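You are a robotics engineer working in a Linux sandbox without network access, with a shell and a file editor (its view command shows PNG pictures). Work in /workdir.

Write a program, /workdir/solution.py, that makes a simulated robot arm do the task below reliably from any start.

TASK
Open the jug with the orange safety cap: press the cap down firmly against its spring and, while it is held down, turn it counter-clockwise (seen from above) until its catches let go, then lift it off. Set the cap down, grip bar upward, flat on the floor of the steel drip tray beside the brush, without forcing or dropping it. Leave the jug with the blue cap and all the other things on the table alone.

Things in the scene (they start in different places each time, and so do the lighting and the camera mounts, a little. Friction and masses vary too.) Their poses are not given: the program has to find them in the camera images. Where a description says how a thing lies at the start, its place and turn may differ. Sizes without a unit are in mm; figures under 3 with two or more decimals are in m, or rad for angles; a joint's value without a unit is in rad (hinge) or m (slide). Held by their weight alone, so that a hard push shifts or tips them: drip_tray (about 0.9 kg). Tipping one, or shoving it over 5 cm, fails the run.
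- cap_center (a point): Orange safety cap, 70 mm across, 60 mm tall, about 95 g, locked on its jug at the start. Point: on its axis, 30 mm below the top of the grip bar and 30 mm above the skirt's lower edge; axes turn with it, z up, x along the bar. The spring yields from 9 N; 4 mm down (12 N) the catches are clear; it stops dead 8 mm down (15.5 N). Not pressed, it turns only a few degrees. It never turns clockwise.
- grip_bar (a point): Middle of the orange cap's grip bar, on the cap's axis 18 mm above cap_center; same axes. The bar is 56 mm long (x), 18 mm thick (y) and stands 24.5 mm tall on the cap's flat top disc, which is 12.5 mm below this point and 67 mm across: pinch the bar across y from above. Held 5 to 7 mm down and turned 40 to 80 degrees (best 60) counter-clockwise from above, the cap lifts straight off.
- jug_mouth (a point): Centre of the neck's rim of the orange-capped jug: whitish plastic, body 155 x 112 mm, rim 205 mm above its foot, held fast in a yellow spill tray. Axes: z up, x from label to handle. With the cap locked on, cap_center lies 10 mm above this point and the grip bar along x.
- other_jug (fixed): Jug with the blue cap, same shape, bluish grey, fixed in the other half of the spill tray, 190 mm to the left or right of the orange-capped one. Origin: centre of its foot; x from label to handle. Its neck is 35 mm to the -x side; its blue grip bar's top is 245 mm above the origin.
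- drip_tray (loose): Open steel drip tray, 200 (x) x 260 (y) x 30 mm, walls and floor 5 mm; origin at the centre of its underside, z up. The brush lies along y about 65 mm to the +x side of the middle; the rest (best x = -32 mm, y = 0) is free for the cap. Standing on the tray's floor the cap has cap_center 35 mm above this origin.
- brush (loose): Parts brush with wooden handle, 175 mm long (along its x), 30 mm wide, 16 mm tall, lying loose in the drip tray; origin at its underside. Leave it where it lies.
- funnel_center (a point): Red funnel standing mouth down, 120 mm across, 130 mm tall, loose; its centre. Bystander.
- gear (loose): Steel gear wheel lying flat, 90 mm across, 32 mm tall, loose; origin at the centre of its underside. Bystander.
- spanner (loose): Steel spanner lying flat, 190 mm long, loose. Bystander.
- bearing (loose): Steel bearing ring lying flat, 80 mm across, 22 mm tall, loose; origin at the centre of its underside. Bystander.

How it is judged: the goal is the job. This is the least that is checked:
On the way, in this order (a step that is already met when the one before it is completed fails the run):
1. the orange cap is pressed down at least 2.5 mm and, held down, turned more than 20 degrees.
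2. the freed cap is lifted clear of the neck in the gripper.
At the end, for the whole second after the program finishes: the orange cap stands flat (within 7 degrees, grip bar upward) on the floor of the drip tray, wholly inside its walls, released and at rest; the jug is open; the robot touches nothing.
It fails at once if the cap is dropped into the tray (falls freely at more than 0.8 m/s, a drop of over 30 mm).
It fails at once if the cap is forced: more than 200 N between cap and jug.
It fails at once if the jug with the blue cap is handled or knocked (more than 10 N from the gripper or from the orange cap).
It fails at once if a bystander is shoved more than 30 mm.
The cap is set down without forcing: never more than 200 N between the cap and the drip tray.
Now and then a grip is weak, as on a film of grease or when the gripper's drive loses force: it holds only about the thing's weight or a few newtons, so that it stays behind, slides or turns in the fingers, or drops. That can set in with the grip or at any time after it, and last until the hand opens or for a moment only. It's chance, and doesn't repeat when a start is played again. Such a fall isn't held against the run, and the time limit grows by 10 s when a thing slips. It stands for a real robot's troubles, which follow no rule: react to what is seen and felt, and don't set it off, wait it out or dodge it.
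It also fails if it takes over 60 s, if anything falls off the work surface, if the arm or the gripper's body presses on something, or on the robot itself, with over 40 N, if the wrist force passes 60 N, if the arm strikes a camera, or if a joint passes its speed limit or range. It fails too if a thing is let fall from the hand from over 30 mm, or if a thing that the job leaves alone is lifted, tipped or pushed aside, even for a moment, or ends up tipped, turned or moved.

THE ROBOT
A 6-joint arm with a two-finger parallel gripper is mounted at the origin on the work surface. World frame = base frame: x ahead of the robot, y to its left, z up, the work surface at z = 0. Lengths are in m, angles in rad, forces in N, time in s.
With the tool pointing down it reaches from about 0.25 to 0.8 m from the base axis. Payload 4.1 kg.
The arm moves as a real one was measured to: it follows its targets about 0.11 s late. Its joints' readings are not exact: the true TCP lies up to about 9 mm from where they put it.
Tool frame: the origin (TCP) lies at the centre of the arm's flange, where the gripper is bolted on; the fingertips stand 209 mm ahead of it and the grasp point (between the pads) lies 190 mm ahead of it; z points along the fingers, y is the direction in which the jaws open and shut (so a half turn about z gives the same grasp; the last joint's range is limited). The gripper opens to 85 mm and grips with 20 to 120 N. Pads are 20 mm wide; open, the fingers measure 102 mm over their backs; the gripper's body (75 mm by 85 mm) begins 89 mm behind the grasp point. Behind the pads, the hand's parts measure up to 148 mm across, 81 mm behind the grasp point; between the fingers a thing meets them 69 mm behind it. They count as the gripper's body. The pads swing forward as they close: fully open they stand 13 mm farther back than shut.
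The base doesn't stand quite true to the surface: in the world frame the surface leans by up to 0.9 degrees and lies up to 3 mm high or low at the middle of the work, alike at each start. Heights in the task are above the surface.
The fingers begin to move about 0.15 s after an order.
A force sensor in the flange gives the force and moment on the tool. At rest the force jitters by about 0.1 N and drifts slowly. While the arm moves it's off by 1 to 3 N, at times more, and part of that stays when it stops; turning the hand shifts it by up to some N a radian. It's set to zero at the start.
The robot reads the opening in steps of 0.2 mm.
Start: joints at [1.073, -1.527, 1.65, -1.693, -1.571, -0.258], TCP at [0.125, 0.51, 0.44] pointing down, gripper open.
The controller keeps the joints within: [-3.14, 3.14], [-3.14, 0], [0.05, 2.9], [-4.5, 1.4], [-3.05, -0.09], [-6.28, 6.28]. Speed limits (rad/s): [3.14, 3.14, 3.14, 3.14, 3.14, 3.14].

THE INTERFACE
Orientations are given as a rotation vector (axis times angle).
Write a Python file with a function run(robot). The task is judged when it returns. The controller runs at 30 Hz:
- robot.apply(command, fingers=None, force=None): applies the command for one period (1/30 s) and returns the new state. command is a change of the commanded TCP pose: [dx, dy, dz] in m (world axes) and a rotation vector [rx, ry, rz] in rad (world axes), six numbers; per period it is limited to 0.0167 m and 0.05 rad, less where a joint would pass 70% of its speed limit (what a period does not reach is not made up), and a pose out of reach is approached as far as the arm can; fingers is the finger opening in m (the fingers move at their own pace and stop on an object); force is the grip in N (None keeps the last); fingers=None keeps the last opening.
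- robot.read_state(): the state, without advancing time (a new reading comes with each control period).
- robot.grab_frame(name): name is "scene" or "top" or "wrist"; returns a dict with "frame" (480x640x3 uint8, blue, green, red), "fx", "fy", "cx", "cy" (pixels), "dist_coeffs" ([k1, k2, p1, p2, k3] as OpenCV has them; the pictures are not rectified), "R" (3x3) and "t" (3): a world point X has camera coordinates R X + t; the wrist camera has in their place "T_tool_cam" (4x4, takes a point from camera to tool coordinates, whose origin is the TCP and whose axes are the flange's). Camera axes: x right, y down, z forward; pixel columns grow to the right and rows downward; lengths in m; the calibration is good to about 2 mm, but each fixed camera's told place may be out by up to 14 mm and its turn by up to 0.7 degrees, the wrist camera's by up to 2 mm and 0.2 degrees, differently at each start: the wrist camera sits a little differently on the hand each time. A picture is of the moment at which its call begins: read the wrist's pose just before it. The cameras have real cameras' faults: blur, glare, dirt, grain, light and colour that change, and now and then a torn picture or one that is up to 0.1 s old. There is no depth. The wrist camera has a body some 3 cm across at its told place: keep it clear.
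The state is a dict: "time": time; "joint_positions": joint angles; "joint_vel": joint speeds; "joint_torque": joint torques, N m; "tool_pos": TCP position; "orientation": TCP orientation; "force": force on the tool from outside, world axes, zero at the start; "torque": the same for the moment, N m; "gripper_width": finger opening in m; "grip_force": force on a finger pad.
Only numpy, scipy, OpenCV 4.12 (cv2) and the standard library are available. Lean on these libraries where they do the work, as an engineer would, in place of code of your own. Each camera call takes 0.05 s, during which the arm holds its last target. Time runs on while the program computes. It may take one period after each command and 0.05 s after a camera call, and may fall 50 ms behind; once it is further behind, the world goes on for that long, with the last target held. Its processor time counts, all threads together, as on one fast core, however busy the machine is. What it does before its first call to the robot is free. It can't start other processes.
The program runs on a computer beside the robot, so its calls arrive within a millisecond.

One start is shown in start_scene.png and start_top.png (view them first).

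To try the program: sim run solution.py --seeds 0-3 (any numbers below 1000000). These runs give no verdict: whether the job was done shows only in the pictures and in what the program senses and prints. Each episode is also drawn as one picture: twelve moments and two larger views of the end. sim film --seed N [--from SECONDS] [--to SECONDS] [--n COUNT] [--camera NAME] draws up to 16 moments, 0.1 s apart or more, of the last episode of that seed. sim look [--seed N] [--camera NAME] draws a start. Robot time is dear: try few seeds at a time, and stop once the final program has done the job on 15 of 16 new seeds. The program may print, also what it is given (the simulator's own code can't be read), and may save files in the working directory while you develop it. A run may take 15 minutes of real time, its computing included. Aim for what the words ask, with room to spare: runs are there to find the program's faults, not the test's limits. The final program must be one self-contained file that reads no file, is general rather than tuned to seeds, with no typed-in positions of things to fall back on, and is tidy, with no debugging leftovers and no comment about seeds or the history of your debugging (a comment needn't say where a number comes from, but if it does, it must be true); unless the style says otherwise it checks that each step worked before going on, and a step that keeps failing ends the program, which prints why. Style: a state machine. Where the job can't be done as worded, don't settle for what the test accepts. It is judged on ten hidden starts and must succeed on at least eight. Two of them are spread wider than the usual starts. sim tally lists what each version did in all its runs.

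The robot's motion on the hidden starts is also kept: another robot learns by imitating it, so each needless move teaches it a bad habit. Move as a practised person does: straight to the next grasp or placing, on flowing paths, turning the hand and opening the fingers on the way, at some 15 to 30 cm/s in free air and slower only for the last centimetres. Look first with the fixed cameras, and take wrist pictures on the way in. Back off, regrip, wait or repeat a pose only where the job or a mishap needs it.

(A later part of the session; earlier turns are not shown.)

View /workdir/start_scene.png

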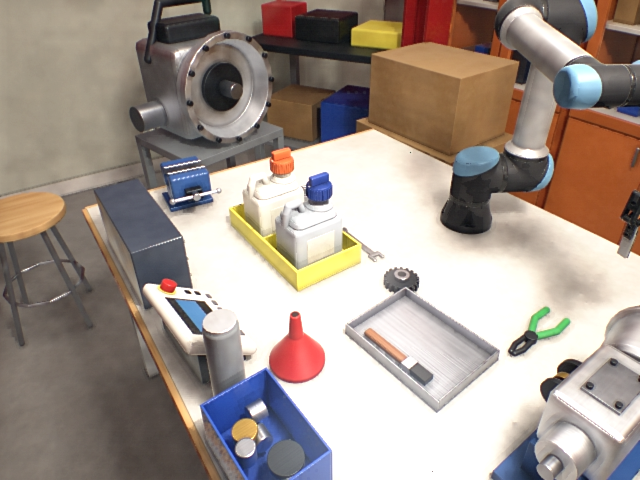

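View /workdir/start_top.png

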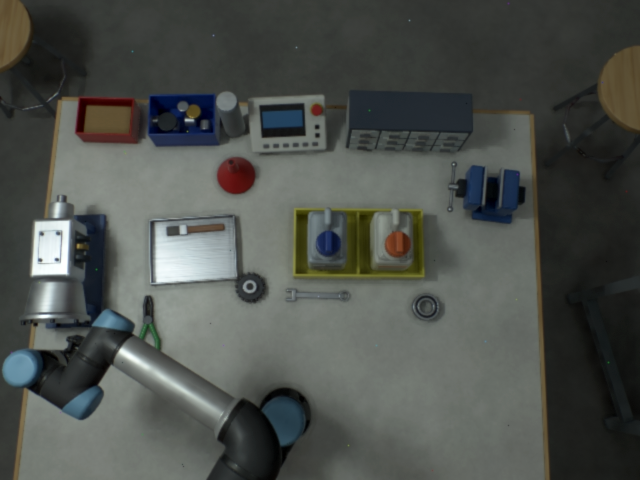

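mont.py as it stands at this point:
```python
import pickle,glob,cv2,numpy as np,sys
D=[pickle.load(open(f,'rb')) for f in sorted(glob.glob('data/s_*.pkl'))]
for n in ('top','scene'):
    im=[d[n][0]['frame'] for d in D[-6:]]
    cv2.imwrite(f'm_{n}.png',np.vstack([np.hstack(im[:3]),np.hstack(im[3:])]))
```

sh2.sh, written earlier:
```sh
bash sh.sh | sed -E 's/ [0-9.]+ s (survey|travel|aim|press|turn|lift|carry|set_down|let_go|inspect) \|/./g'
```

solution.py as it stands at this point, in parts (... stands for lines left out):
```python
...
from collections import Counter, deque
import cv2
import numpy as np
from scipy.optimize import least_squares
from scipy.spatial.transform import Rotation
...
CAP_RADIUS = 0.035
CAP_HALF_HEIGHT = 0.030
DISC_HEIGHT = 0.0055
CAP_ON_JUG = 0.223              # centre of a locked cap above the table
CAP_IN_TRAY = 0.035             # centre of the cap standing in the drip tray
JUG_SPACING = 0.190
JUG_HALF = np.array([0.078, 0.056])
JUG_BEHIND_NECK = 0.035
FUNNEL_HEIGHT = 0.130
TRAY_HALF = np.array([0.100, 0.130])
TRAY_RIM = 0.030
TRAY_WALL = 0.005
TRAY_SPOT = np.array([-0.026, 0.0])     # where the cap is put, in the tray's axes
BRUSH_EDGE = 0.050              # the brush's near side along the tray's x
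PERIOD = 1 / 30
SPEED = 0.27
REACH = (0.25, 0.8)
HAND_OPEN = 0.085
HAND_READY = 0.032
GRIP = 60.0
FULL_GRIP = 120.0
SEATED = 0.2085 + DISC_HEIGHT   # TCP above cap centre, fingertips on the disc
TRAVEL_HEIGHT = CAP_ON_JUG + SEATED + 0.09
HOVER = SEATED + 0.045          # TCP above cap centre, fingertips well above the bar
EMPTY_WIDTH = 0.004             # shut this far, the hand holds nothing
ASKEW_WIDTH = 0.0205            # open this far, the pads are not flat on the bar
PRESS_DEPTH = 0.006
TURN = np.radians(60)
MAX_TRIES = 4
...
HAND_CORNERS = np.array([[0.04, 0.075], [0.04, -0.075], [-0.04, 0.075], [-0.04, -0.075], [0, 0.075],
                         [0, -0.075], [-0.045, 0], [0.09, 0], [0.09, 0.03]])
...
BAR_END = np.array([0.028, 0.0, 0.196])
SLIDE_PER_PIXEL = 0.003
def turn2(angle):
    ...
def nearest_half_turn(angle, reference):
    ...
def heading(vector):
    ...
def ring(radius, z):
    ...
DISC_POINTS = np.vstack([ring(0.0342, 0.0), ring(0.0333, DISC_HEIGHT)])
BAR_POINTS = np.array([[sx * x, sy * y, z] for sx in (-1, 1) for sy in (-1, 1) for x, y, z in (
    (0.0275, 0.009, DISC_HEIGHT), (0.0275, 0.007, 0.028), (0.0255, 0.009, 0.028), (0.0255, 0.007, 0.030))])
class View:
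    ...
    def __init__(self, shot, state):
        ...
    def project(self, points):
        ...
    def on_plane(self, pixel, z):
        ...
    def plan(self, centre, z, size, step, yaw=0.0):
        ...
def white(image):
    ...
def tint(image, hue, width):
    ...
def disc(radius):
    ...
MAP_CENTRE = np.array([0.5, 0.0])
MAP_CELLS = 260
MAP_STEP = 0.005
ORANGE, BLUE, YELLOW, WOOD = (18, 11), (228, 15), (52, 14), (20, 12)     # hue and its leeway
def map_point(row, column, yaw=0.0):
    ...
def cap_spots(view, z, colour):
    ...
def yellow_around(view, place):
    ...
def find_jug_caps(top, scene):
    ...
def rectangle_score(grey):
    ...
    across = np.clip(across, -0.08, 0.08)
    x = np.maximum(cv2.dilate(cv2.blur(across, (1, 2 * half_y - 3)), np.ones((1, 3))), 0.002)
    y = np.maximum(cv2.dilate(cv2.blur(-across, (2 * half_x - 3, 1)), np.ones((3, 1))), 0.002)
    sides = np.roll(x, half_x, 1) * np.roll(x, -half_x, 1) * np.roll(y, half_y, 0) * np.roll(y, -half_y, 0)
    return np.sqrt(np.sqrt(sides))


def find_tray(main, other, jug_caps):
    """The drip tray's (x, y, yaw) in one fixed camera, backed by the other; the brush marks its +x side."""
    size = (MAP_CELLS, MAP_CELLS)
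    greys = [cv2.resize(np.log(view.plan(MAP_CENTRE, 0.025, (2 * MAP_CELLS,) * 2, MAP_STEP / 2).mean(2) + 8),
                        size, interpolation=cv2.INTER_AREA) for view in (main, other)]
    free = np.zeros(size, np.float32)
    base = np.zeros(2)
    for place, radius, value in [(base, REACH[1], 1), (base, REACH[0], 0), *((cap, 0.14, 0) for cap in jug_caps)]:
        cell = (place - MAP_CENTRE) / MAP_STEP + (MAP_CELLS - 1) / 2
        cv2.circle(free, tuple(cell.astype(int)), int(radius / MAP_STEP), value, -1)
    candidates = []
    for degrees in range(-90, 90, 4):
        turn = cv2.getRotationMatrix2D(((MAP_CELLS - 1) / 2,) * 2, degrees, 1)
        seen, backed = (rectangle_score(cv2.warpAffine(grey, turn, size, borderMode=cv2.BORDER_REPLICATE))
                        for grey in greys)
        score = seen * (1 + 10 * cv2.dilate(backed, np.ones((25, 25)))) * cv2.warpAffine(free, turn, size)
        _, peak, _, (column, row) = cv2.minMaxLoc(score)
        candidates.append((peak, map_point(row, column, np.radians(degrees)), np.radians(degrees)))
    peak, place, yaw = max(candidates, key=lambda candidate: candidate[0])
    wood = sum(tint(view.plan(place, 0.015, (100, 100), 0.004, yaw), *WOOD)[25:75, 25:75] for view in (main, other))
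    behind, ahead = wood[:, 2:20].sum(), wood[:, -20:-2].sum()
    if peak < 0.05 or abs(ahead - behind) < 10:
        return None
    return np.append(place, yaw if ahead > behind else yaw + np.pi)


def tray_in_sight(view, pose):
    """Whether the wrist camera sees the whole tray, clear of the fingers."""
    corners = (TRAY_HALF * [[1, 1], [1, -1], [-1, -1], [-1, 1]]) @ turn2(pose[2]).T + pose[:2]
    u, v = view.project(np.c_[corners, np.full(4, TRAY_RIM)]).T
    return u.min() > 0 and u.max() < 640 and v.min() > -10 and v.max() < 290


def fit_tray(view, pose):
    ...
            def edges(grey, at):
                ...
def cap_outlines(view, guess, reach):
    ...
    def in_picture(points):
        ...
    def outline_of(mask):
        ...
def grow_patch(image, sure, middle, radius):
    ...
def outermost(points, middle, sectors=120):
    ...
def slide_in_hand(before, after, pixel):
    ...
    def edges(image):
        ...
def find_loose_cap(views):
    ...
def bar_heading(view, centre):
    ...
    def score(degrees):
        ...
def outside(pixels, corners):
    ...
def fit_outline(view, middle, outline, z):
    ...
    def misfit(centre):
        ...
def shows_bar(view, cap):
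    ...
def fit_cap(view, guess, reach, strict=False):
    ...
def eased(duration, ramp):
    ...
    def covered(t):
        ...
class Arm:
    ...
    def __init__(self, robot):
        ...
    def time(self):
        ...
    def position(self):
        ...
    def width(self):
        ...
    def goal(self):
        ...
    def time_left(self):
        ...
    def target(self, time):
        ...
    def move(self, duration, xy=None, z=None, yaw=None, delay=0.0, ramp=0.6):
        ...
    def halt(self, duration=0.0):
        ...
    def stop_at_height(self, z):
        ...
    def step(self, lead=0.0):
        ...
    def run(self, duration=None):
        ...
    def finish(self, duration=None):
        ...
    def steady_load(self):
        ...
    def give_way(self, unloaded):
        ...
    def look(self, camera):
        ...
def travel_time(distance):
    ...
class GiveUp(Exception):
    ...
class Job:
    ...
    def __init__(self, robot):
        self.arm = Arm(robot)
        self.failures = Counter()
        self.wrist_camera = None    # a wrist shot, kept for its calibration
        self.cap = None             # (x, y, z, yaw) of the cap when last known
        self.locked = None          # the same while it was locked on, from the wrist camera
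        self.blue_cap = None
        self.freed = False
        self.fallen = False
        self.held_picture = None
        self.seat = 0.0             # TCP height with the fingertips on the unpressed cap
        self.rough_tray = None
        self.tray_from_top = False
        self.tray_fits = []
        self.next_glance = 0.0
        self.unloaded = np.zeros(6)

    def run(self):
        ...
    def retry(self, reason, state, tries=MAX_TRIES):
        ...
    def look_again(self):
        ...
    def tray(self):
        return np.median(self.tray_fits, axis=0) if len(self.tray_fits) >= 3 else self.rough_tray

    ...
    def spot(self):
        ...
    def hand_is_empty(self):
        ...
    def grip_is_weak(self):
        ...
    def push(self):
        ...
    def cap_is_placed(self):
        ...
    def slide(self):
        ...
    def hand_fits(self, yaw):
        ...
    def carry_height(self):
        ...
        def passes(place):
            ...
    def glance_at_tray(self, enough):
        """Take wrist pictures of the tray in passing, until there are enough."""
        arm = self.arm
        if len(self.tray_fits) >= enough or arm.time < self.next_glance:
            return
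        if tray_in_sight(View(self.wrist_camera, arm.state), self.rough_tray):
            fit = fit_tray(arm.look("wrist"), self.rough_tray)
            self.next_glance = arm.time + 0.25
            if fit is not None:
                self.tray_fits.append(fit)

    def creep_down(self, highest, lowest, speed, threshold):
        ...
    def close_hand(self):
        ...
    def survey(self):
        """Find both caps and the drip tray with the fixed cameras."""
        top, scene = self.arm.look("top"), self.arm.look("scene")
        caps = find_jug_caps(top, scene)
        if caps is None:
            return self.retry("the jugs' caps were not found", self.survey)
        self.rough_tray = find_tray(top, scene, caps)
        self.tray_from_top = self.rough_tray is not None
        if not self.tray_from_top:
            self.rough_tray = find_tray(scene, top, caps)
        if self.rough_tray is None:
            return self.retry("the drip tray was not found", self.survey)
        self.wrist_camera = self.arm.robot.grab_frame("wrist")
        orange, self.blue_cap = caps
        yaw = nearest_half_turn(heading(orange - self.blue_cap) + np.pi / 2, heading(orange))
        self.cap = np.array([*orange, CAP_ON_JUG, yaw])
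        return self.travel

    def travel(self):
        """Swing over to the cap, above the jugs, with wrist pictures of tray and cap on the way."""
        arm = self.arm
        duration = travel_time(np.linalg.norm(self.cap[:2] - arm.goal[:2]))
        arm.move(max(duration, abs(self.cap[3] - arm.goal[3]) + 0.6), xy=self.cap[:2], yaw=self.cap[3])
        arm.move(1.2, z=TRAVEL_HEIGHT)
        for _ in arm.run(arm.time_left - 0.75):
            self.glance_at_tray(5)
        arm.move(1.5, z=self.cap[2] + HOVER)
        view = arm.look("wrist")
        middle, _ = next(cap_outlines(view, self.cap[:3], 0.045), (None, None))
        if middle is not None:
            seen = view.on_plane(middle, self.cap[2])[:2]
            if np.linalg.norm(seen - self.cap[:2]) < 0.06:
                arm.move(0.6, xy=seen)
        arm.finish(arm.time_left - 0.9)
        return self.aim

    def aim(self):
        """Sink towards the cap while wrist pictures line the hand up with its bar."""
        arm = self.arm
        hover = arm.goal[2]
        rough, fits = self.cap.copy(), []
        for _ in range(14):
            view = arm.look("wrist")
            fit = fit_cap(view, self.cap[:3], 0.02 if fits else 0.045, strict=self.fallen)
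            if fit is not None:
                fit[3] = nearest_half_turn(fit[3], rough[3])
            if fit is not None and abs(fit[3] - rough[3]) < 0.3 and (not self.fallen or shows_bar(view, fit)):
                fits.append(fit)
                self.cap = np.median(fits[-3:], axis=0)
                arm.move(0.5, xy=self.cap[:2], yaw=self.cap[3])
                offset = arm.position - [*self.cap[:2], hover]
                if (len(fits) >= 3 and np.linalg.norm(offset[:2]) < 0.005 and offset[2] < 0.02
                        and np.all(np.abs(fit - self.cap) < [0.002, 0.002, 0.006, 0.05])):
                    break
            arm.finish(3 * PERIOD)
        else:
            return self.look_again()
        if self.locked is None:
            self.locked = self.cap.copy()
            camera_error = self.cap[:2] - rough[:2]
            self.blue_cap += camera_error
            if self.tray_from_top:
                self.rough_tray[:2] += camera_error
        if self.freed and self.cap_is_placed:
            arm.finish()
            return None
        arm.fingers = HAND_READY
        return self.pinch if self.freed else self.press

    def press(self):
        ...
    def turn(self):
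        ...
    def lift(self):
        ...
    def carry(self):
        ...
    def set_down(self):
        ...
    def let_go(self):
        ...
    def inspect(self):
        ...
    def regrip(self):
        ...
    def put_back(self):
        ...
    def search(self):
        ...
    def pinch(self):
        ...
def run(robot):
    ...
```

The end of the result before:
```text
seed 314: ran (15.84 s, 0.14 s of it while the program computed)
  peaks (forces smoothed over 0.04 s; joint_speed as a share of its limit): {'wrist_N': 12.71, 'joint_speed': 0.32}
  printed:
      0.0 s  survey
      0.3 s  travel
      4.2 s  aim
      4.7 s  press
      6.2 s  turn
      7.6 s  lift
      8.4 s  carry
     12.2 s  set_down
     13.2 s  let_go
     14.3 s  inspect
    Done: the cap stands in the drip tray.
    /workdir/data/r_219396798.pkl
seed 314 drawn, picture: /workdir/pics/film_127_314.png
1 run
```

```bash
cd /workdir && cat > t30.py <<'E'
import pickle,sys,cv2
from solution import *
np.set_printoptions(precision=4,suppress=True,linewidth=160)
d=pickle.load(open(sys.argv[1],'rb'))
a,b=[View(p[1],p[2]) for p in d['pics'][:2]]
c=find_jug_caps(a,b); t=find_tray(a,b,c); print(c,t,find_tray(b,a,c))
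ims=[a.image,b.image]
def draw(v,pose,col,im):
    cs=(TRAY_HALF * [[1, 1], [1, -1], [-1, -1], [-1, 1]]) @ turn2(pose[2]).T + pose[:2]
    px=v.project(np.c_[cs,np.full(4,TRAY_RIM)]).astype(np.int32); cv2.polylines(im,[px],True,col,1); cv2.line(im,tuple(px[0]),tuple(px[1]),col,2)
ims=[]
for v in (a,b):
    im=v.image.copy(); draw(v,t,(0,0,255),im); ims.append(im)
for n,s,st in d['pics'][2:]:
    if n!='wrist':continue
    v=View(s,st)
    if tray_in_sight(v,t):
        f=fit_tray(v,t); print(round(st['time'],2),f)
        im=v.image.copy(); draw(v,t,(0,0,255),im)
        if f is not None: draw(v,f,(0,255,0),im)
        ims.append(im)
print(d['log'][-1][0]['tool_pos'])
ims=ims[:5]+[d['pics'][-3][1]['frame']]
while len(ims)%3: ims.append(ims[0]*0)
cv2.imwrite('o.png',np.vstack([np.hstack(ims[i:i+3]) for i in range(0,len(ims),3)]))
E
python3 t30.py data/r_219396798.pkl
```

View /workdir/o.png

```text
(array([ 0.5475, -0.3225]), array([ 0.5425, -0.1375])) [0.4149 0.3597 3.1765] [0.4485 0.4009 0.0349]
1.09 [0.4256 0.3961 3.1765]
1.44 [0.428  0.3842 3.1765]
3.06 None
10.57 None
10.93 [0.4383 0.3766 3.1765]
[0.4546 0.3795 0.3184]
```

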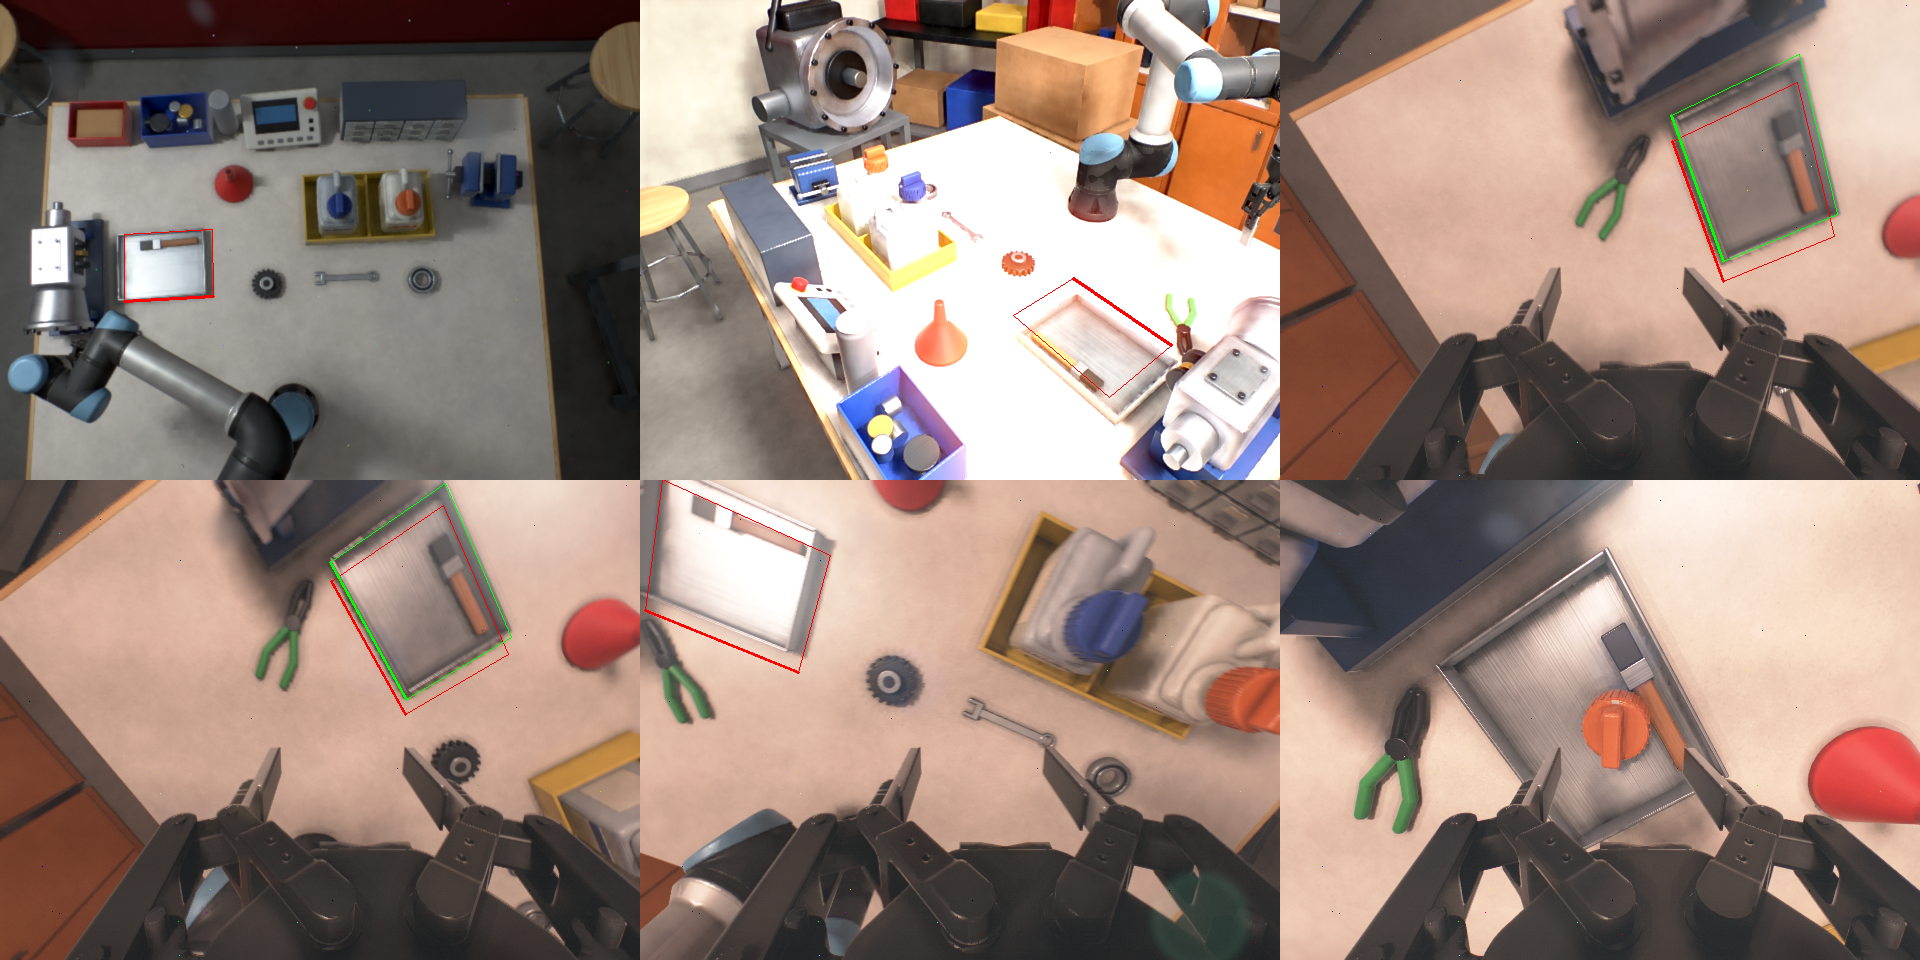

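```bash
cd /workdir && cat > t31.py <<'E'
import pickle,sys,cv2,glob
from solution import *
np.set_printoptions(precision=2,suppress=True,linewidth=200)
def brush_side(view,pose):
    wood = cv2.blur(tint(view.plan(pose[:2], 0.014, (61, 57), 0.004, pose[2]), *WOOD), (4, 17))[8:-8]
    ridge = wood[:, 7:-7] - np.maximum(wood[:, :-14], wood[:, 14:])
    ahead,behind=np.maximum([ridge[:, -13:].max(), ridge[:, :13].max()],0)
    return ahead,behind
seen=set();tiles=[]
for f in sorted(glob.glob('data/r_*')):
    d=pickle.load(open(f,'rb')); a,b=[View(p[1],p[2]) for p in d['pics'][:2]]
    if a.eye.tobytes() in seen: continue
    seen.add(a.eye.tobytes()); c=find_jug_caps(a,b); t=find_tray(a,b,c); s=find_tray(b,a,c)
    t[2]=nearest_half_turn(t[2],0)
    if s is not None: s[2]=nearest_half_turn(s[2],0)
    W=[]
    for n,sh,st in d['pics'][3:]:
        v=View(sh,st)
        if n=='wrist' and tray_in_sight(v,t):
            ft=fit_tray(v,t)
            if ft is not None: W.append(brush_side(v,ft))
    print(f[7:-4],t,'top',np.array(brush_side(a,t)),'scene',None if s is None else np.array(brush_side(b,s)),'wrist',np.array(W).T[0] if W else '',np.array(W).T[1] if W else '')
E
python3 t31.py
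```

```text
215822300 [ 0.37  0.33 -0.17] top [0.44 0.01] scene [0.55 0.01] wrist [0.53 0.52 0.51 0.45 0.4 ] [0.02 0.   0.   0.   0.01]
215822437 [0.47 0.34 0.03] top [0.23 0.02] scene [0.42 0.  ] wrist [0.51 0.47 0.42 0.43 0.46] [0.14 0.14 0.03 0.04 0.05]
215825213 [ 0.39  0.29 -0.17] top [0.49 0.01] scene [0.53 0.  ] wrist [0.56 0.62 0.54 0.56] [0.36 0.4  0.48 0.  ]
215825595 [ 0.4   0.37 -0.1 ] top [0.49 0.02] scene [0.52 0.13] wrist [0.49 0.47 0.35 0.22 0.22] [0.02 0.02 0.   0.01 0.01]
215974803 [ 0.44  0.32 -0.17] top [0.58 0.  ] scene [0.48 0.  ] wrist [0.49 0.51 0.52 0.52 0.52] [0.04 0.06 0.05 0.01 0.02]
215975649 [0.45 0.21 0.03] top [0.38 0.  ] scene [0.54 0.  ] wrist [0.68 0.7  0.64 0.59 0.55 0.48] [0.09 0.05 0.07 0.05 0.   0.04]
215976109 [0.39 0.29 0.1 ] top [0.52 0.  ] scene [0.39 0.  ] wrist [0.48 0.48 0.47 0.48 0.48] [0.04 0.03 0.02 0.   0.01]
216003542 [ 0.54  0.2  -0.1 ] top [0.44 0.  ] scene [0.55 0.  ] wrist [0.49 0.49 0.49 0.36 0.28 0.24 0.23 0.23 0.23] [0.03 0.02 0.01 0.   0.   0.   0.   0.   0.01]
216003915 [ 0.64  0.33 -0.17] top [0.52 0.  ] scene [0.55 0.  ] wrist [0.53 0.52 0.51] [0.02 0.03 0.08]
216009994 [ 0.48  0.29 -0.03] top [0.58 0.02] scene [0.25 0.  ] wrist [0.49 0.5  0.51 0.53 0.52 0.52 0.51 0.51 0.51] [0.02 0.04 0.02 0.   0.   0.   0.   0.01 0.01]
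216014130 [0.42 0.31 0.03] top [0.4 0. ] scene [0.43 0.  ] wrist [0.3  0.31 0.3  0.35 0.46 0.46 0.49 0.49 0.48 0.48 0.48 0.48] [0.   0.   0.   0.   0.   0.   0.03 0.03 0.04 0.04 0.03 0.03]
216116088 [ 0.49  0.4  -0.17] top [0.52 0.  ] scene [0.5 0. ] wrist [0.63 0.62 0.61 0.62 0.65] [0.02 0.05 0.04 0.01 0.03]
216116703 [0.47 0.35 0.1 ] top [0.39 0.  ] scene [0.52 0.  ] wrist [0.53 0.54 0.6  0.6  0.56] [0.01 0.02 0.02 0.01 0.01]
216116762 [0.53 0.22 0.1 ] top [0.41 0.  ] scene [0.54 0.01] wrist [0.52 0.52 0.51 0.44 0.33 0.27] [0.05 0.04 0.04 0.03 0.   0.04]
216122317 [0.44 0.37 0.17] top [0.45 0.01] scene [0.55 0.  ] wrist [0.39 0.4  0.44 0.44] [0.04 0.05 0.03 0.03]
216156199 [ 0.44  0.35 -0.24] top [0.42 0.  ] scene [0.45 0.01] wrist [0.66 0.63 0.59 0.55 0.55] [0.1  0.08 0.   0.   0.25]
216156555 [ 0.56  0.29 -0.1 ] top [0.51 0.  ] scene [0.38 0.  ] wrist [0.48 0.4  0.5  0.51 0.49] [0. 0. 0. 0. 0.]
216164329 [0.41 0.27 0.03] top [0.47 0.  ] scene [0.52 0.04] wrist [0.58 0.52 0.56 0.53 0.55] [0.06 0.01 0.   0.   0.  ]
216194219 [ 0.5   0.34 -0.24] top [0.52 0.01] scene [0.46 0.  ] wrist [0.53 0.52 0.57 0.58 0.59 0.62 0.57 0.58] [0.06 0.08 0.04 0.05 0.05 0.04 0.04 0.03]
216198632 [ 0.46  0.32 -0.1 ] top [0.48 0.  ] scene [0.15 0.06] wrist [0.59 0.59 0.61 0.58] [0.05 0.06 0.03 0.03]
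216202171 [0.47 0.38 0.1 ] top [0.46 0.05] scene [0.26 0.  ] wrist [0.27 0.41 0.37 0.41] [0.25 0.46 0.2  0.18]
216229422 [ 0.55  0.38 -0.1 ] top [0.4  0.01] scene [0.52 0.  ] wrist [0.57 0.52 0.56] [0.   0.05 0.06]
216333532 [ 0.45  0.28 -0.03] top [0.49 0.01] scene [0.52 0.  ] wrist [0.19 0.28 0.4  0.39 0.41 0.43 0.37 0.36 0.36] [0.11 0.11 0.02 0.   0.   0.01 0.09 0.08 0.09]
216577646 [ 0.5   0.34 -0.1 ] top [0.51 0.  ] scene [0.53 0.  ] wrist [0.34 0.35 0.46 0.45 0.45 0.44 0.41] [0.01 0.   0.   0.   0.   0.   0.  ]
216602117 [ 0.37  0.3  -0.1 ] top [0.48 0.03] scene [0.5 0. ] wrist [0.46 0.48 0.45 0.42 0.41 0.47 0.47] [0.13 0.08 0.05 0.   0.   0.   0.02]
216640180 [ 0.37  0.23 -0.03] top [0.5  0.05] scene [0.54 0.  ] wrist [0.38 0.41 0.45 0.45 0.45 0.45] [0.   0.01 0.04 0.03 0.   0.02]
216645806 [ 0.37  0.2  -0.1 ] top [0.46 0.  ] scene [0.36 0.  ] wrist [0.26 0.41 0.4  0.43 0.47] [0.04 0.   0.12 0.12 0.  ]
216785212 [ 0.36  0.2  -0.24] top [0.49 0.06] scene [0.4 0. ] wrist  
216786181 [ 0.44  0.36 -0.03] top [0.56 0.  ] scene [0.52 0.  ] wrist [0.56 0.53 0.55 0.55 0.55 0.53] [0.01 0.02 0.02 0.02 0.02 0.02]
216788791 [0.37 0.35 0.03] top [0.6  0.04] scene [0.56 0.  ] wrist [0.39 0.39 0.42] [0.07 0.06 0.02]
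216789330 [0.38 0.31 0.03] top [0.48 0.  ] scene [0.41 0.  ] wrist [0.35 0.43 0.46 0.47 0.34 0.5 ] [0. 0. 0. 0. 0. 0.]
216817819 [ 0.46  0.39 -0.24] top [0.36 0.02] scene [0.5  0.15] wrist [0.56 0.58 0.56 0.54 0.53 0.54] [0.02 0.05 0.05 0.09 0.1  0.1 ]
216821034 [ 0.36  0.26 -0.24] top [0.45 0.01] scene [0.26 0.01] wrist [0.52 0.25 0.39 0.64] [0.09 0.12 0.12 0.12]
216823564 [ 0.56  0.31 -0.03] top [0.55 0.01] scene [0.56 0.  ] wrist [0.57 0.55 0.53] [0.04 0.03 0.05]
216851490 [ 0.5   0.38 -0.03] top [0.55 0.  ] scene [0.49 0.02] wrist [0.45 0.47 0.49] [0.   0.03 0.03]
216851615 [ 0.44  0.32 -0.1 ] top [0.55 0.01] scene [0.54 0.01] wrist [0.37 0.43 0.48 0.48] [0.06 0.07 0.04 0.06]
216854775 [ 0.43  0.25 -0.17] top [0.47 0.  ] scene [0.55 0.  ] wrist [0.46 0.46 0.42 0.44 0.49] [0. 0. 0. 0. 0.]
216869569 [ 0.48  0.28 -0.17] top [0.45 0.05] scene [0.64 0.12] wrist [0.54 0.54 0.53 0.47 0.43 0.4 ] [0.02 0.03 0.04 0.   0.   0.01]
216939363 [ 0.42  0.37 -0.17] top [0.52 0.  ] scene [0.42 0.  ] wrist [0.49 0.45 0.56 0.55] [0.01 0.   0.   0.  ]
217212254 [0.35 0.34 0.03] top [0.41 0.01] scene [0.39 0.09] wrist [0.48 0.47 0.44 0.43 0.35] [0.02 0.   0.01 0.   0.  ]
217212548 [0.54 0.39 0.03] top [0.51 0.  ] scene [0.58 0.  ] wrist [0.51 0.56 0.57 0.57] [0. 0. 0. 0.]
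217243164 [0.51 0.33 0.1 ] top [0.38 0.  ] scene [0.59 0.  ] wrist [0.52 0.5  0.54] [0.04 0.08 0.05]
217245466 [0.42 0.3  0.1 ] top [0.53 0.  ] scene [0.52 0.  ] wrist [0.57 0.54 0.53 0.51 0.49 0.48 0.49 0.48 0.5 ] [0.03 0.04 0.06 0.   0.   0.   0.02 0.03 0.05]
217245491 [ 0.4   0.35 -0.03] top [0.35 0.01] scene [0.27 0.  ] wrist [0.48 0.52 0.26 0.5  0.53 0.54 0.55 0.55 0.55 0.56 0.52] [0.15 0.19 0.08 0.08 0.11 0.11 0.08 0.09 0.09 0.08 0.08]
217258512 [0.5  0.34 0.1 ] top [0.54 0.01] scene [0.51 0.  ] wrist [0.21 0.3  0.46] [0.   0.04 0.08]
217398842 [ 0.44  0.14 -0.1 ] top [0.53 0.  ] scene [0.53 0.  ] wrist [0.5  0.49 0.49 0.49 0.48 0.46] [0.23 0.21 0.14 0.23 0.23 0.24]
217399145 [0.45 0.36 0.03] top [0.48 0.  ] scene [0.52 0.01] wrist [0.43 0.43 0.43 0.43 0.39 0.38 0.18] [0.01 0.   0.   0.   0.   0.   0.  ]
217428783 [0.4  0.39 0.1 ] top [0.37 0.  ] scene [0.53 0.  ] wrist [0.37 0.34 0.37 0.38 0.41 0.42] [0.01 0.01 0.   0.   0.04 0.04]
217488958 [0.49 0.28 0.03] top [0.46 0.01] scene [0.52 0.  ] wrist [0.58 0.55 0.55 0.53 0.44 0.5 ] [0.09 0.15 0.07 0.02 0.01 0.  ]
217673392 [ 0.53  0.42 -0.03] top [0.53 0.  ] scene [0.62 0.1 ] wrist [0.53 0.54] [0.   0.01]
217914450 [0.4  0.34 0.03] top [0.45 0.02] scene [0.46 0.01] wrist [0.44 0.42 0.42 0.41 0.43 0.45] [0.   0.05 0.   0.   0.   0.01]
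217914935 [ 0.46  0.36 -0.24] top [0.59 0.  ] scene [0.48 0.01] wrist [0.54 0.53 0.57 0.56 0.58] [0.03 0.02 0.02 0.05 0.04]
217916992 [0.4  0.21 0.1 ] top [0.51 0.  ] scene [0.55 0.  ] wrist [0.48 0.48 0.48 0.46 0.32] [0. 0. 0. 0. 0.]
218174758 [0.45 0.3  0.03] top [0.53 0.01] scene None wrist  
218188019 [0.43 0.32 0.03] top [0.47 0.  ] scene [0.39 0.  ] wrist [0.31 0.34] [0.08 0.06]
219396798 [0.41 0.36 0.03] top [0.43 0.01] scene [0.35 0.16] wrist [0.38 0.37 0.26] [0. 0. 0.]
```

```bash
cd /workdir && cat > e40.py <<'E'
exec(open('edlib.py').read())
rep('''def find_tray(main, other, jug_caps):
    """The drip tray's (x, y, yaw) in one fixed camera, backed by the other; the brush marks its +x side."""
''','''def brush_side(view, pose):
    """Evidence that the brush lies on the +x (positive) or -x side: a wood-coloured strip with steel beside it."""
    wood = cv2.blur(tint(view.plan(pose[:2], 0.014, (61, 57), 0.004, pose[2]), *WOOD), (4, 17))[8:-8]
    strip = np.maximum(wood[:, 7:-7] - np.maximum(wood[:, :-14], wood[:, 14:]), 0)
    return strip[:, -13:].max() - strip[:, :13].max()


def find_tray(main, other, jug_caps):
    """The drip tray's (x, y, yaw), give or take a half turn, in one fixed camera backed by the other."""
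''')
between('''    wood = sum(tint(view.plan(place, 0.015''','''

def tray_in_sight''','''    pose = np.append(place, yaw)
    return pose if peak > 0.05 and abs(brush_side(main, pose)) > 0.08 else None
''')
rep('''        self.tray_fits = []
''','''        self.tray_fits = []
        self.brush_side = 0.0       # summed over all pictures of the tray
''')
rep('''        return np.median(self.tray_fits, axis=0) if len(self.tray_fits) >= 3 else self.rough_tray
''','''        pose = np.median(self.tray_fits, axis=0) if len(self.tray_fits) >= 3 else self.rough_tray
        return pose if self.brush_side > 0 else pose + [0, 0, np.pi]
''')
rep('''            fit = fit_tray(arm.look("wrist"), self.rough_tray)
''','''            view = arm.look("wrist")
            fit = fit_tray(view, self.rough_tray)
''')
rep('''                self.tray_fits.append(fit)
''','''                self.tray_fits.append(fit)
                self.brush_side += brush_side(view, fit)
''')
rep('''        self.wrist_camera = self.arm.robot''','''        self.brush_side = brush_side(top if self.tray_from_top else scene, self.rough_tray)
        self.wrist_camera = self.arm.robot''')
save()
E
python3 e40.py 2>&1 | tail -3 | cut -c1-300
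cat > t32.py <<'E'
import pickle,cv2,glob
from solution import *
np.set_printoptions(precision=3,suppress=True,linewidth=200)
src=open('t24.py').read(); rng=np.random.default_rng(1)
exec(src[src.index('def spoil'):src.index('E=[]')])
seen=set();n=0;S=[];fb=0
for f in sorted(glob.glob('data/r_*')):
    d=pickle.load(open(f,'rb')); a,b=[View(p[1],p[2]) for p in d['pics'][:2]]
    if a.eye.tobytes() in seen: continue
    seen.add(a.eye.tobytes()); c=find_jug_caps(a,b); t=find_tray(a,b,c)
    assert t is not None and brush_side(a,t)>0.15,f
    for k in range(5):
        n+=1; A,B=[View(spoil(p[1]),p[2]) for p in d['pics'][:2]]; T=find_tray(A,B,c); M=A
        if T is None: T=find_tray(B,A,c); M=B; fb+=1
        if T is None: print(f,'none'); continue
        s=brush_side(M,T); S.append(s)
        if s<0.12 or np.abs(T-t)[:2].max()>.015 or abs(T[2]-t[2])>.1: print(f,M is A,T,t,s)
print(n,fb,np.percentile(S,[0,1,5,50]))
E
python3 t32.py; awk 'length>120' solution.py
```

```text
data/r_216156555.pkl True [ 0.565  0.307 -0.105] [ 0.563  0.288 -0.105] 0.32984936
data/r_216156555.pkl True [ 0.565  0.307 -0.105] [ 0.563  0.288 -0.105] 0.50091517
data/r_216817819.pkl True [ 0.449  0.366 -0.244] [ 0.455  0.39  -0.244] 0.33984575
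data/r_216817819.pkl True [ 0.449  0.366 -0.244] [ 0.455  0.39  -0.244] 0.30885905
data/r_216817819.pkl True [ 0.449  0.366 -0.244] [ 0.455  0.39  -0.244] 0.34539783
data/r_216817819.pkl True [ 0.449  0.366 -0.244] [ 0.455  0.39  -0.244] 0.28358972
data/r_216817819.pkl True [ 0.449  0.366 -0.244] [ 0.455  0.39  -0.244] 0.33027175
data/r_216851615.pkl True [ 0.427  0.337 -0.105] [ 0.44   0.315 -0.105] 0.5560824
data/r_216851615.pkl True [ 0.427  0.337 -0.105] [ 0.44   0.315 -0.105] 0.5311548
data/r_216851615.pkl True [ 0.437  0.336 -0.105] [ 0.44   0.315 -0.105] 0.31993392
data/r_216851615.pkl True [ 0.427  0.337 -0.105] [ 0.44   0.315 -0.105] 0.51376814
data/r_217212548.pkl True [0.538 0.414 0.035] [0.539 0.394 0.035] 0.49487415
data/r_217212548.pkl True [0.538 0.414 0.035] [0.539 0.394 0.035] 0.4132899
data/r_217212548.pkl True [0.538 0.414 0.035] [0.539 0.394 0.035] 0.46250767
280 0 [0.166 0.188 0.264 0.418]
```

```bash
cd /workdir && cat > mont.py <<'E'
import re,sys,cv2,numpy as np
fs=re.findall(r'/workdir/pics/film_\S+png',open('o.txt').read())
ims=[]
for f in fs:
    im=cv2.imread(f)[675:]; im=cv2.resize(im,None,fx=.75,fy=.75,interpolation=cv2.INTER_AREA); cv2.putText(im,f.split('_')[-1][:-4],(5,60),0,1,(0,255,0),2); ims.append(im)
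if len(ims)%2: ims.append(ims[0]*0)
cv2.imwrite('e0.png',np.vstack([np.hstack(ims[i:i+2]) for i in range(0,len(ims),2)]))
E
sim run solution.py --seeds 314,400-407 > o.txt 2>&1; bash sh2.sh; python3 mont.py; sim tally | tail -6
```

View /workdir/e0.png

```text

seed 314: ran (16.58 s, 0.12 s of it while the program computed) | {'wrist_N': 12.81, 'joint_speed': 0.32} |.......... Done: the cap stands in the drip tray. |
seed 400: ran (14.21 s, 0.16 s of it while the program computed) | {'wrist_N': 14.16, 'joint_speed': 0.32} |.......... Done: the cap stands in the drip tray. |
seed 401: ran (14.28 s, 0.13 s of it while the program computed) | {'wrist_N': 12.96, 'joint_speed': 0.32} |.......... Done: the cap stands in the drip tray. |
seed 402: ran (14.24 s, 0.12 s of it while the program computed) | {'wrist_N': 13.11, 'joint_speed': 0.32} |.......... Done: the cap stands in the drip tray. |
seed 403: ran (14.33 s, 0.08 s of it while the program computed) | {'wrist_N': 16.35, 'joint_speed': 0.32} |.......... Done: the cap stands in the drip tray. |
seed 404: ran (16.66 s, 0.07 s of it while the program computed) | {'wrist_N': 16.22, 'joint_speed': 0.32} |.......... Done: the cap stands in the drip tray. |
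seed 405: ran (16.26 s, 0.11 s of it while the program computed) | {'wrist_N': 16.0, 'joint_speed': 0.32} |.......... Done: the cap stands in the drip tray. |
seed 406: ran (14.11 s, 0.11 s of it while the program computed) | {'wrist_N': 14.86, 'joint_speed': 0.32} |.......... Done: the cap stands in the drip tray. |
seed 407: ran (15.78 s, 0.12 s of it while the program computed) | {'wrist_N': 13.44, 'joint_speed': 0.32} |.......... Done: the cap stands in the drip tray. |9 run |version 18, dev_late.py: 3 runs, on seeds 49-51; peak wrist force 14 N, highest fall 52 mm, largest shift of a thing to be left alone 0 mm
version 19, solution.py: 16 runs, on seeds 200-215; peak wrist force 16 N, highest fall 0 mm, largest shift of a thing to be left alone 0 mm
version 20, dev.py: 2 runs, on seeds 203,214; peak wrist force 3 N, highest fall 0 mm, largest shift of a thing to be left alone 0 mm
version 21, solution.py: 18 runs, on seeds 203,214,300-315; peak wrist force 18 N, highest fall 0 mm, largest shift of a thing to be left alone 8 mm
version 22, dev.py: 1 runs, on seeds 314; peak wrist force 13 N, highest fall 0 mm, largest shift of a thing to be left alone 8 mm
version 23, solution.py as it stands: 9 runs, on seeds 314,400-407; peak wrist force 16 N, highest fall 0 mm, largest shift of a thing to be left alone 0 mm
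```

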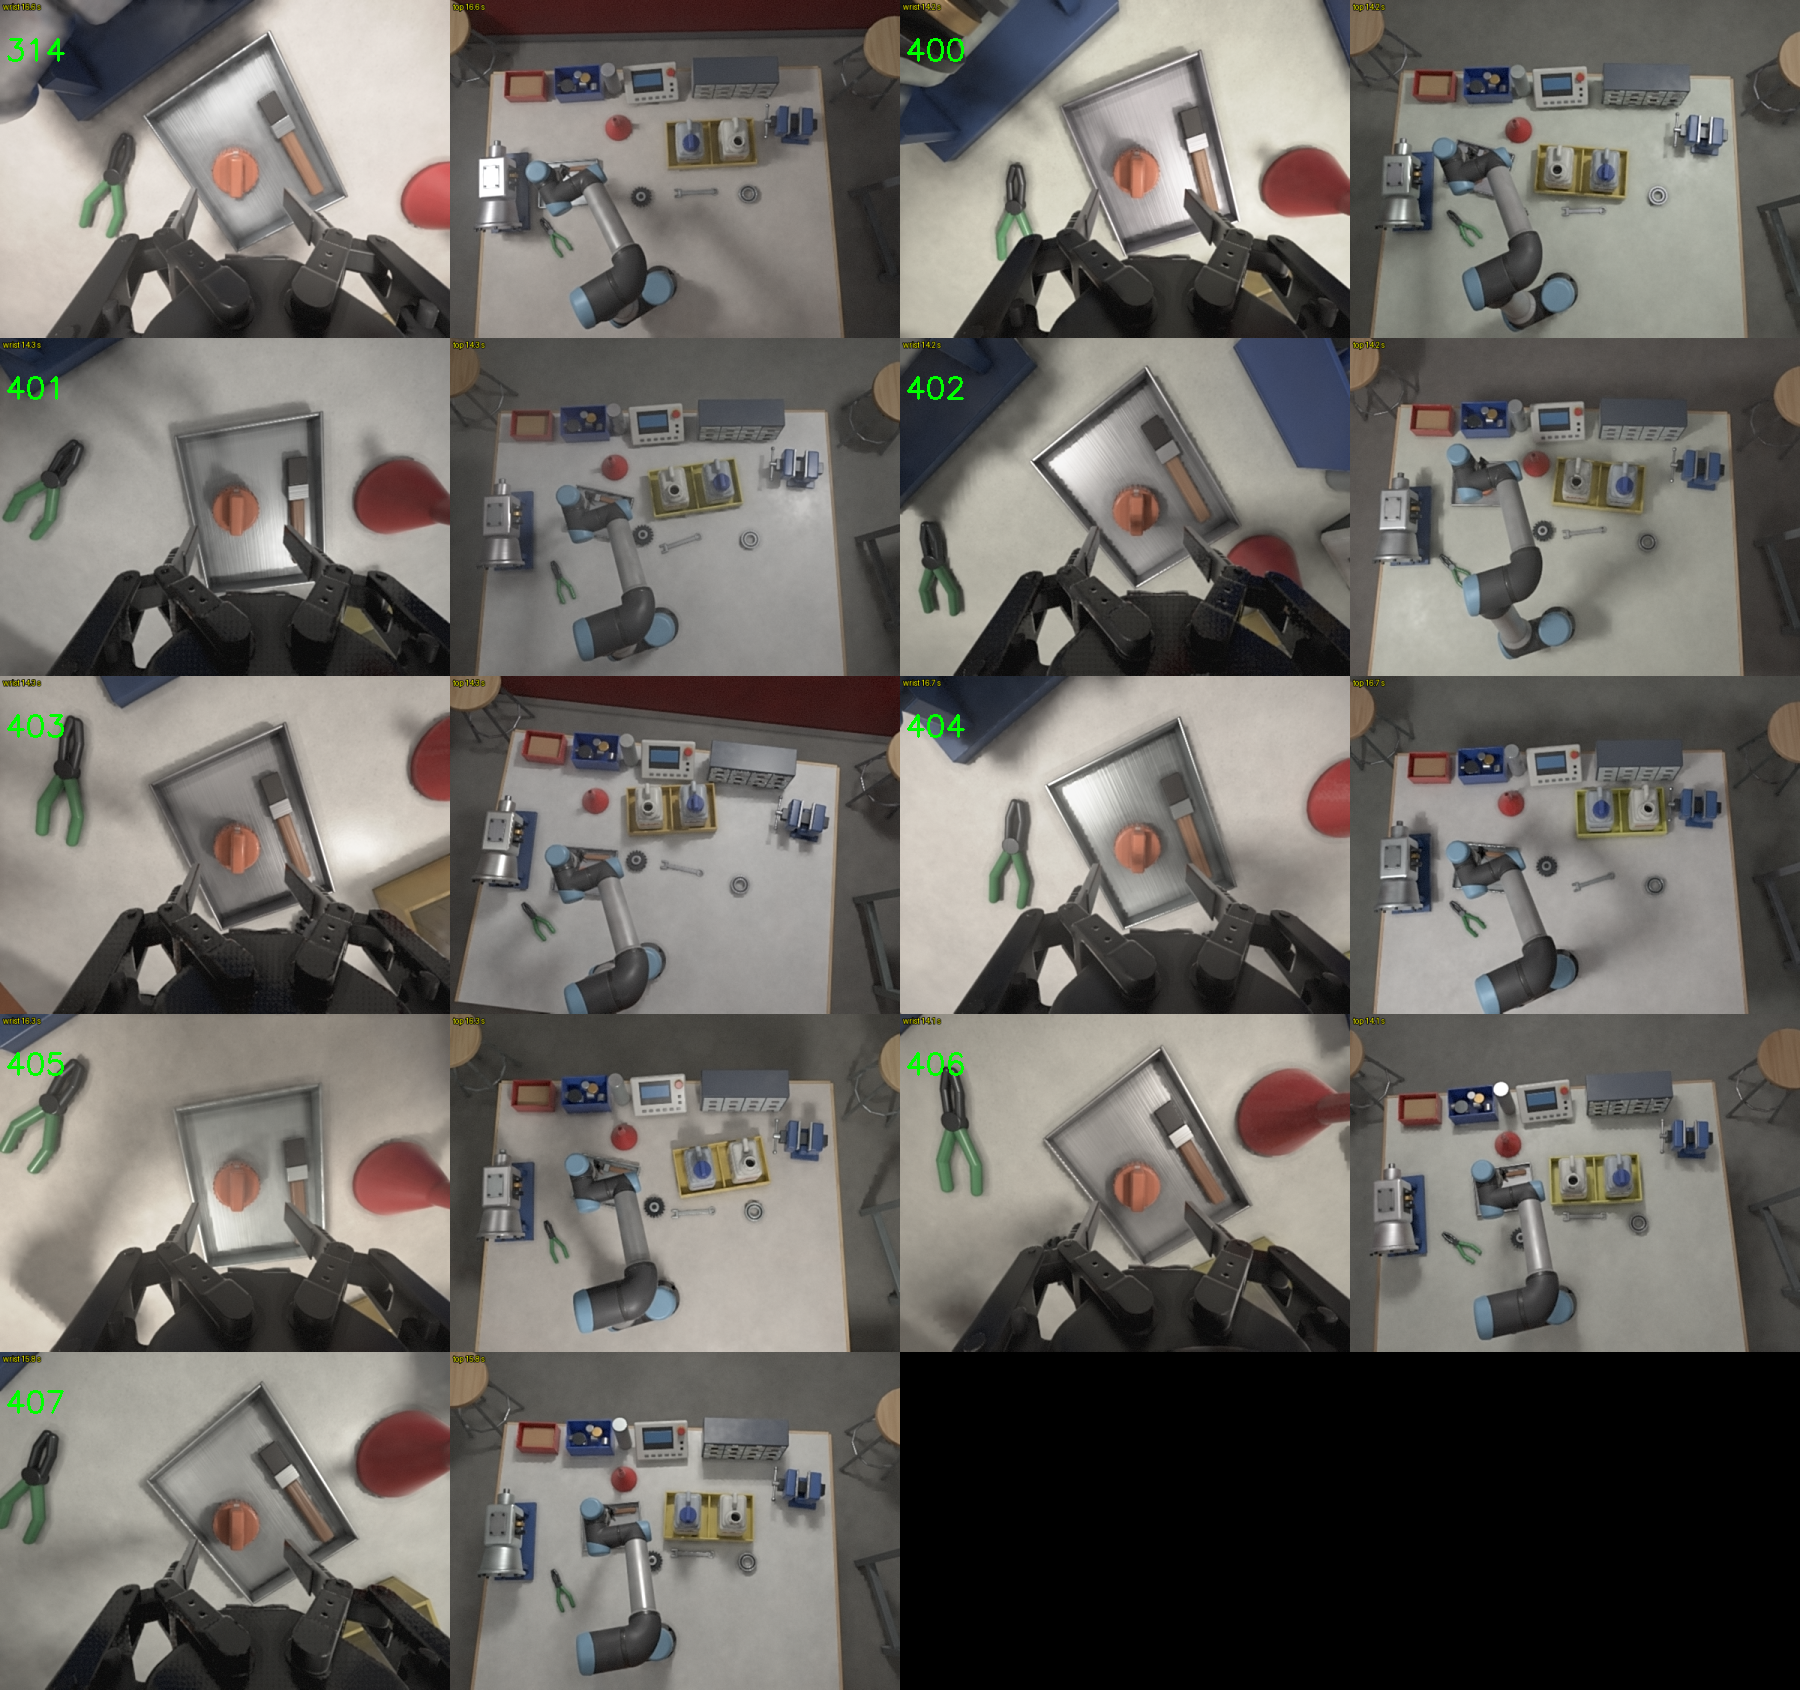

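```bash
cd /workdir && sim run solution.py --seeds 408-415 > o.txt 2>&1; bash sh2.sh; python3 mont.py; echo; sim tally | tail -1
```

View /workdir/e0.png

```text

seed 408: ran (15.81 s, 0.11 s of it while the program computed) | {'wrist_N': 13.81, 'joint_speed': 0.32} |.......... Done: the cap stands in the drip tray. |
seed 409: ran (14.81 s, 0.06 s of it while the program computed) | {'wrist_N': 14.61, 'joint_speed': 0.32} |.......... Done: the cap stands in the drip tray. |
seed 410: ran (15.93 s, 0.32 s of it while the program computed) | {'wrist_N': 13.52, 'joint_speed': 0.32} |.......... Done: the cap stands in the drip tray. |
seed 411: ran (15.43 s, 0.08 s of it while the program computed) | {'wrist_N': 14.05, 'joint_speed': 0.32} |.......... Done: the cap stands in the drip tray. |
seed 412: ran (14.16 s, 0.21 s of it while the program computed) | {'wrist_N': 14.39, 'joint_speed': 0.32} |.......... Done: the cap stands in the drip tray. |
seed 413: ran (15.36 s, 0.11 s of it while the program computed) | {'wrist_N': 12.99, 'joint_speed': 0.32} |.......... Done: the cap stands in the drip tray. |
seed 414: ran (16.36 s, 0.17 s of it while the program computed) | {'wrist_N': 12.75, 'joint_speed': 0.32} |.......... Done: the cap stands in the drip tray. |
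seed 415: ran (14.48 s, 0.13 s of it while the program computed) | {'wrist_N': 12.87, 'joint_speed': 0.32} |.......... Done: the cap stands in the drip tray. |8 run |
version 23, solution.py as it stands: 17 runs, on seeds 314,400-415; peak wrist force 16 N, highest fall 0 mm, largest shift of a thing to be left alone 0 mm
```

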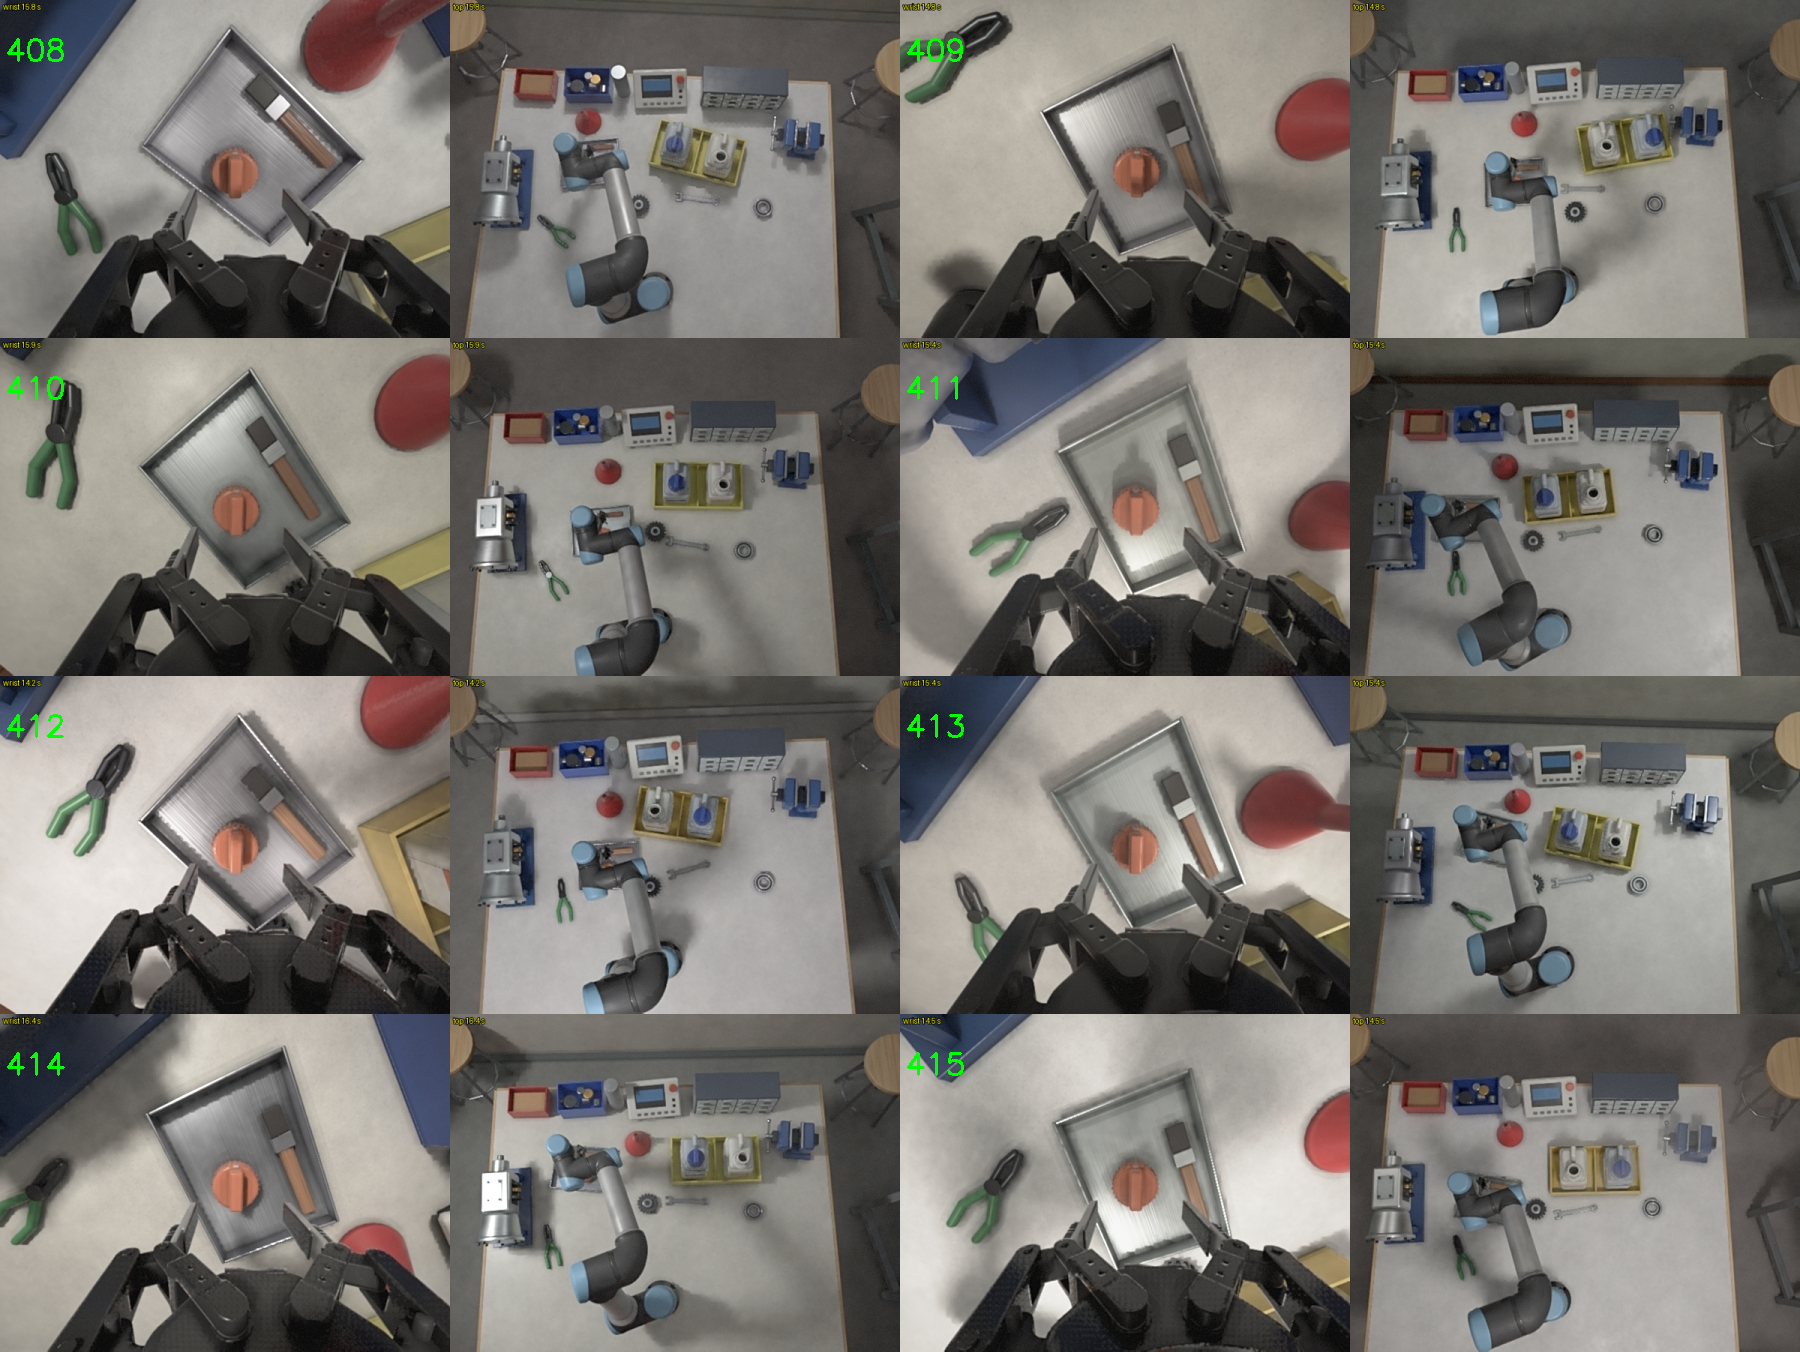

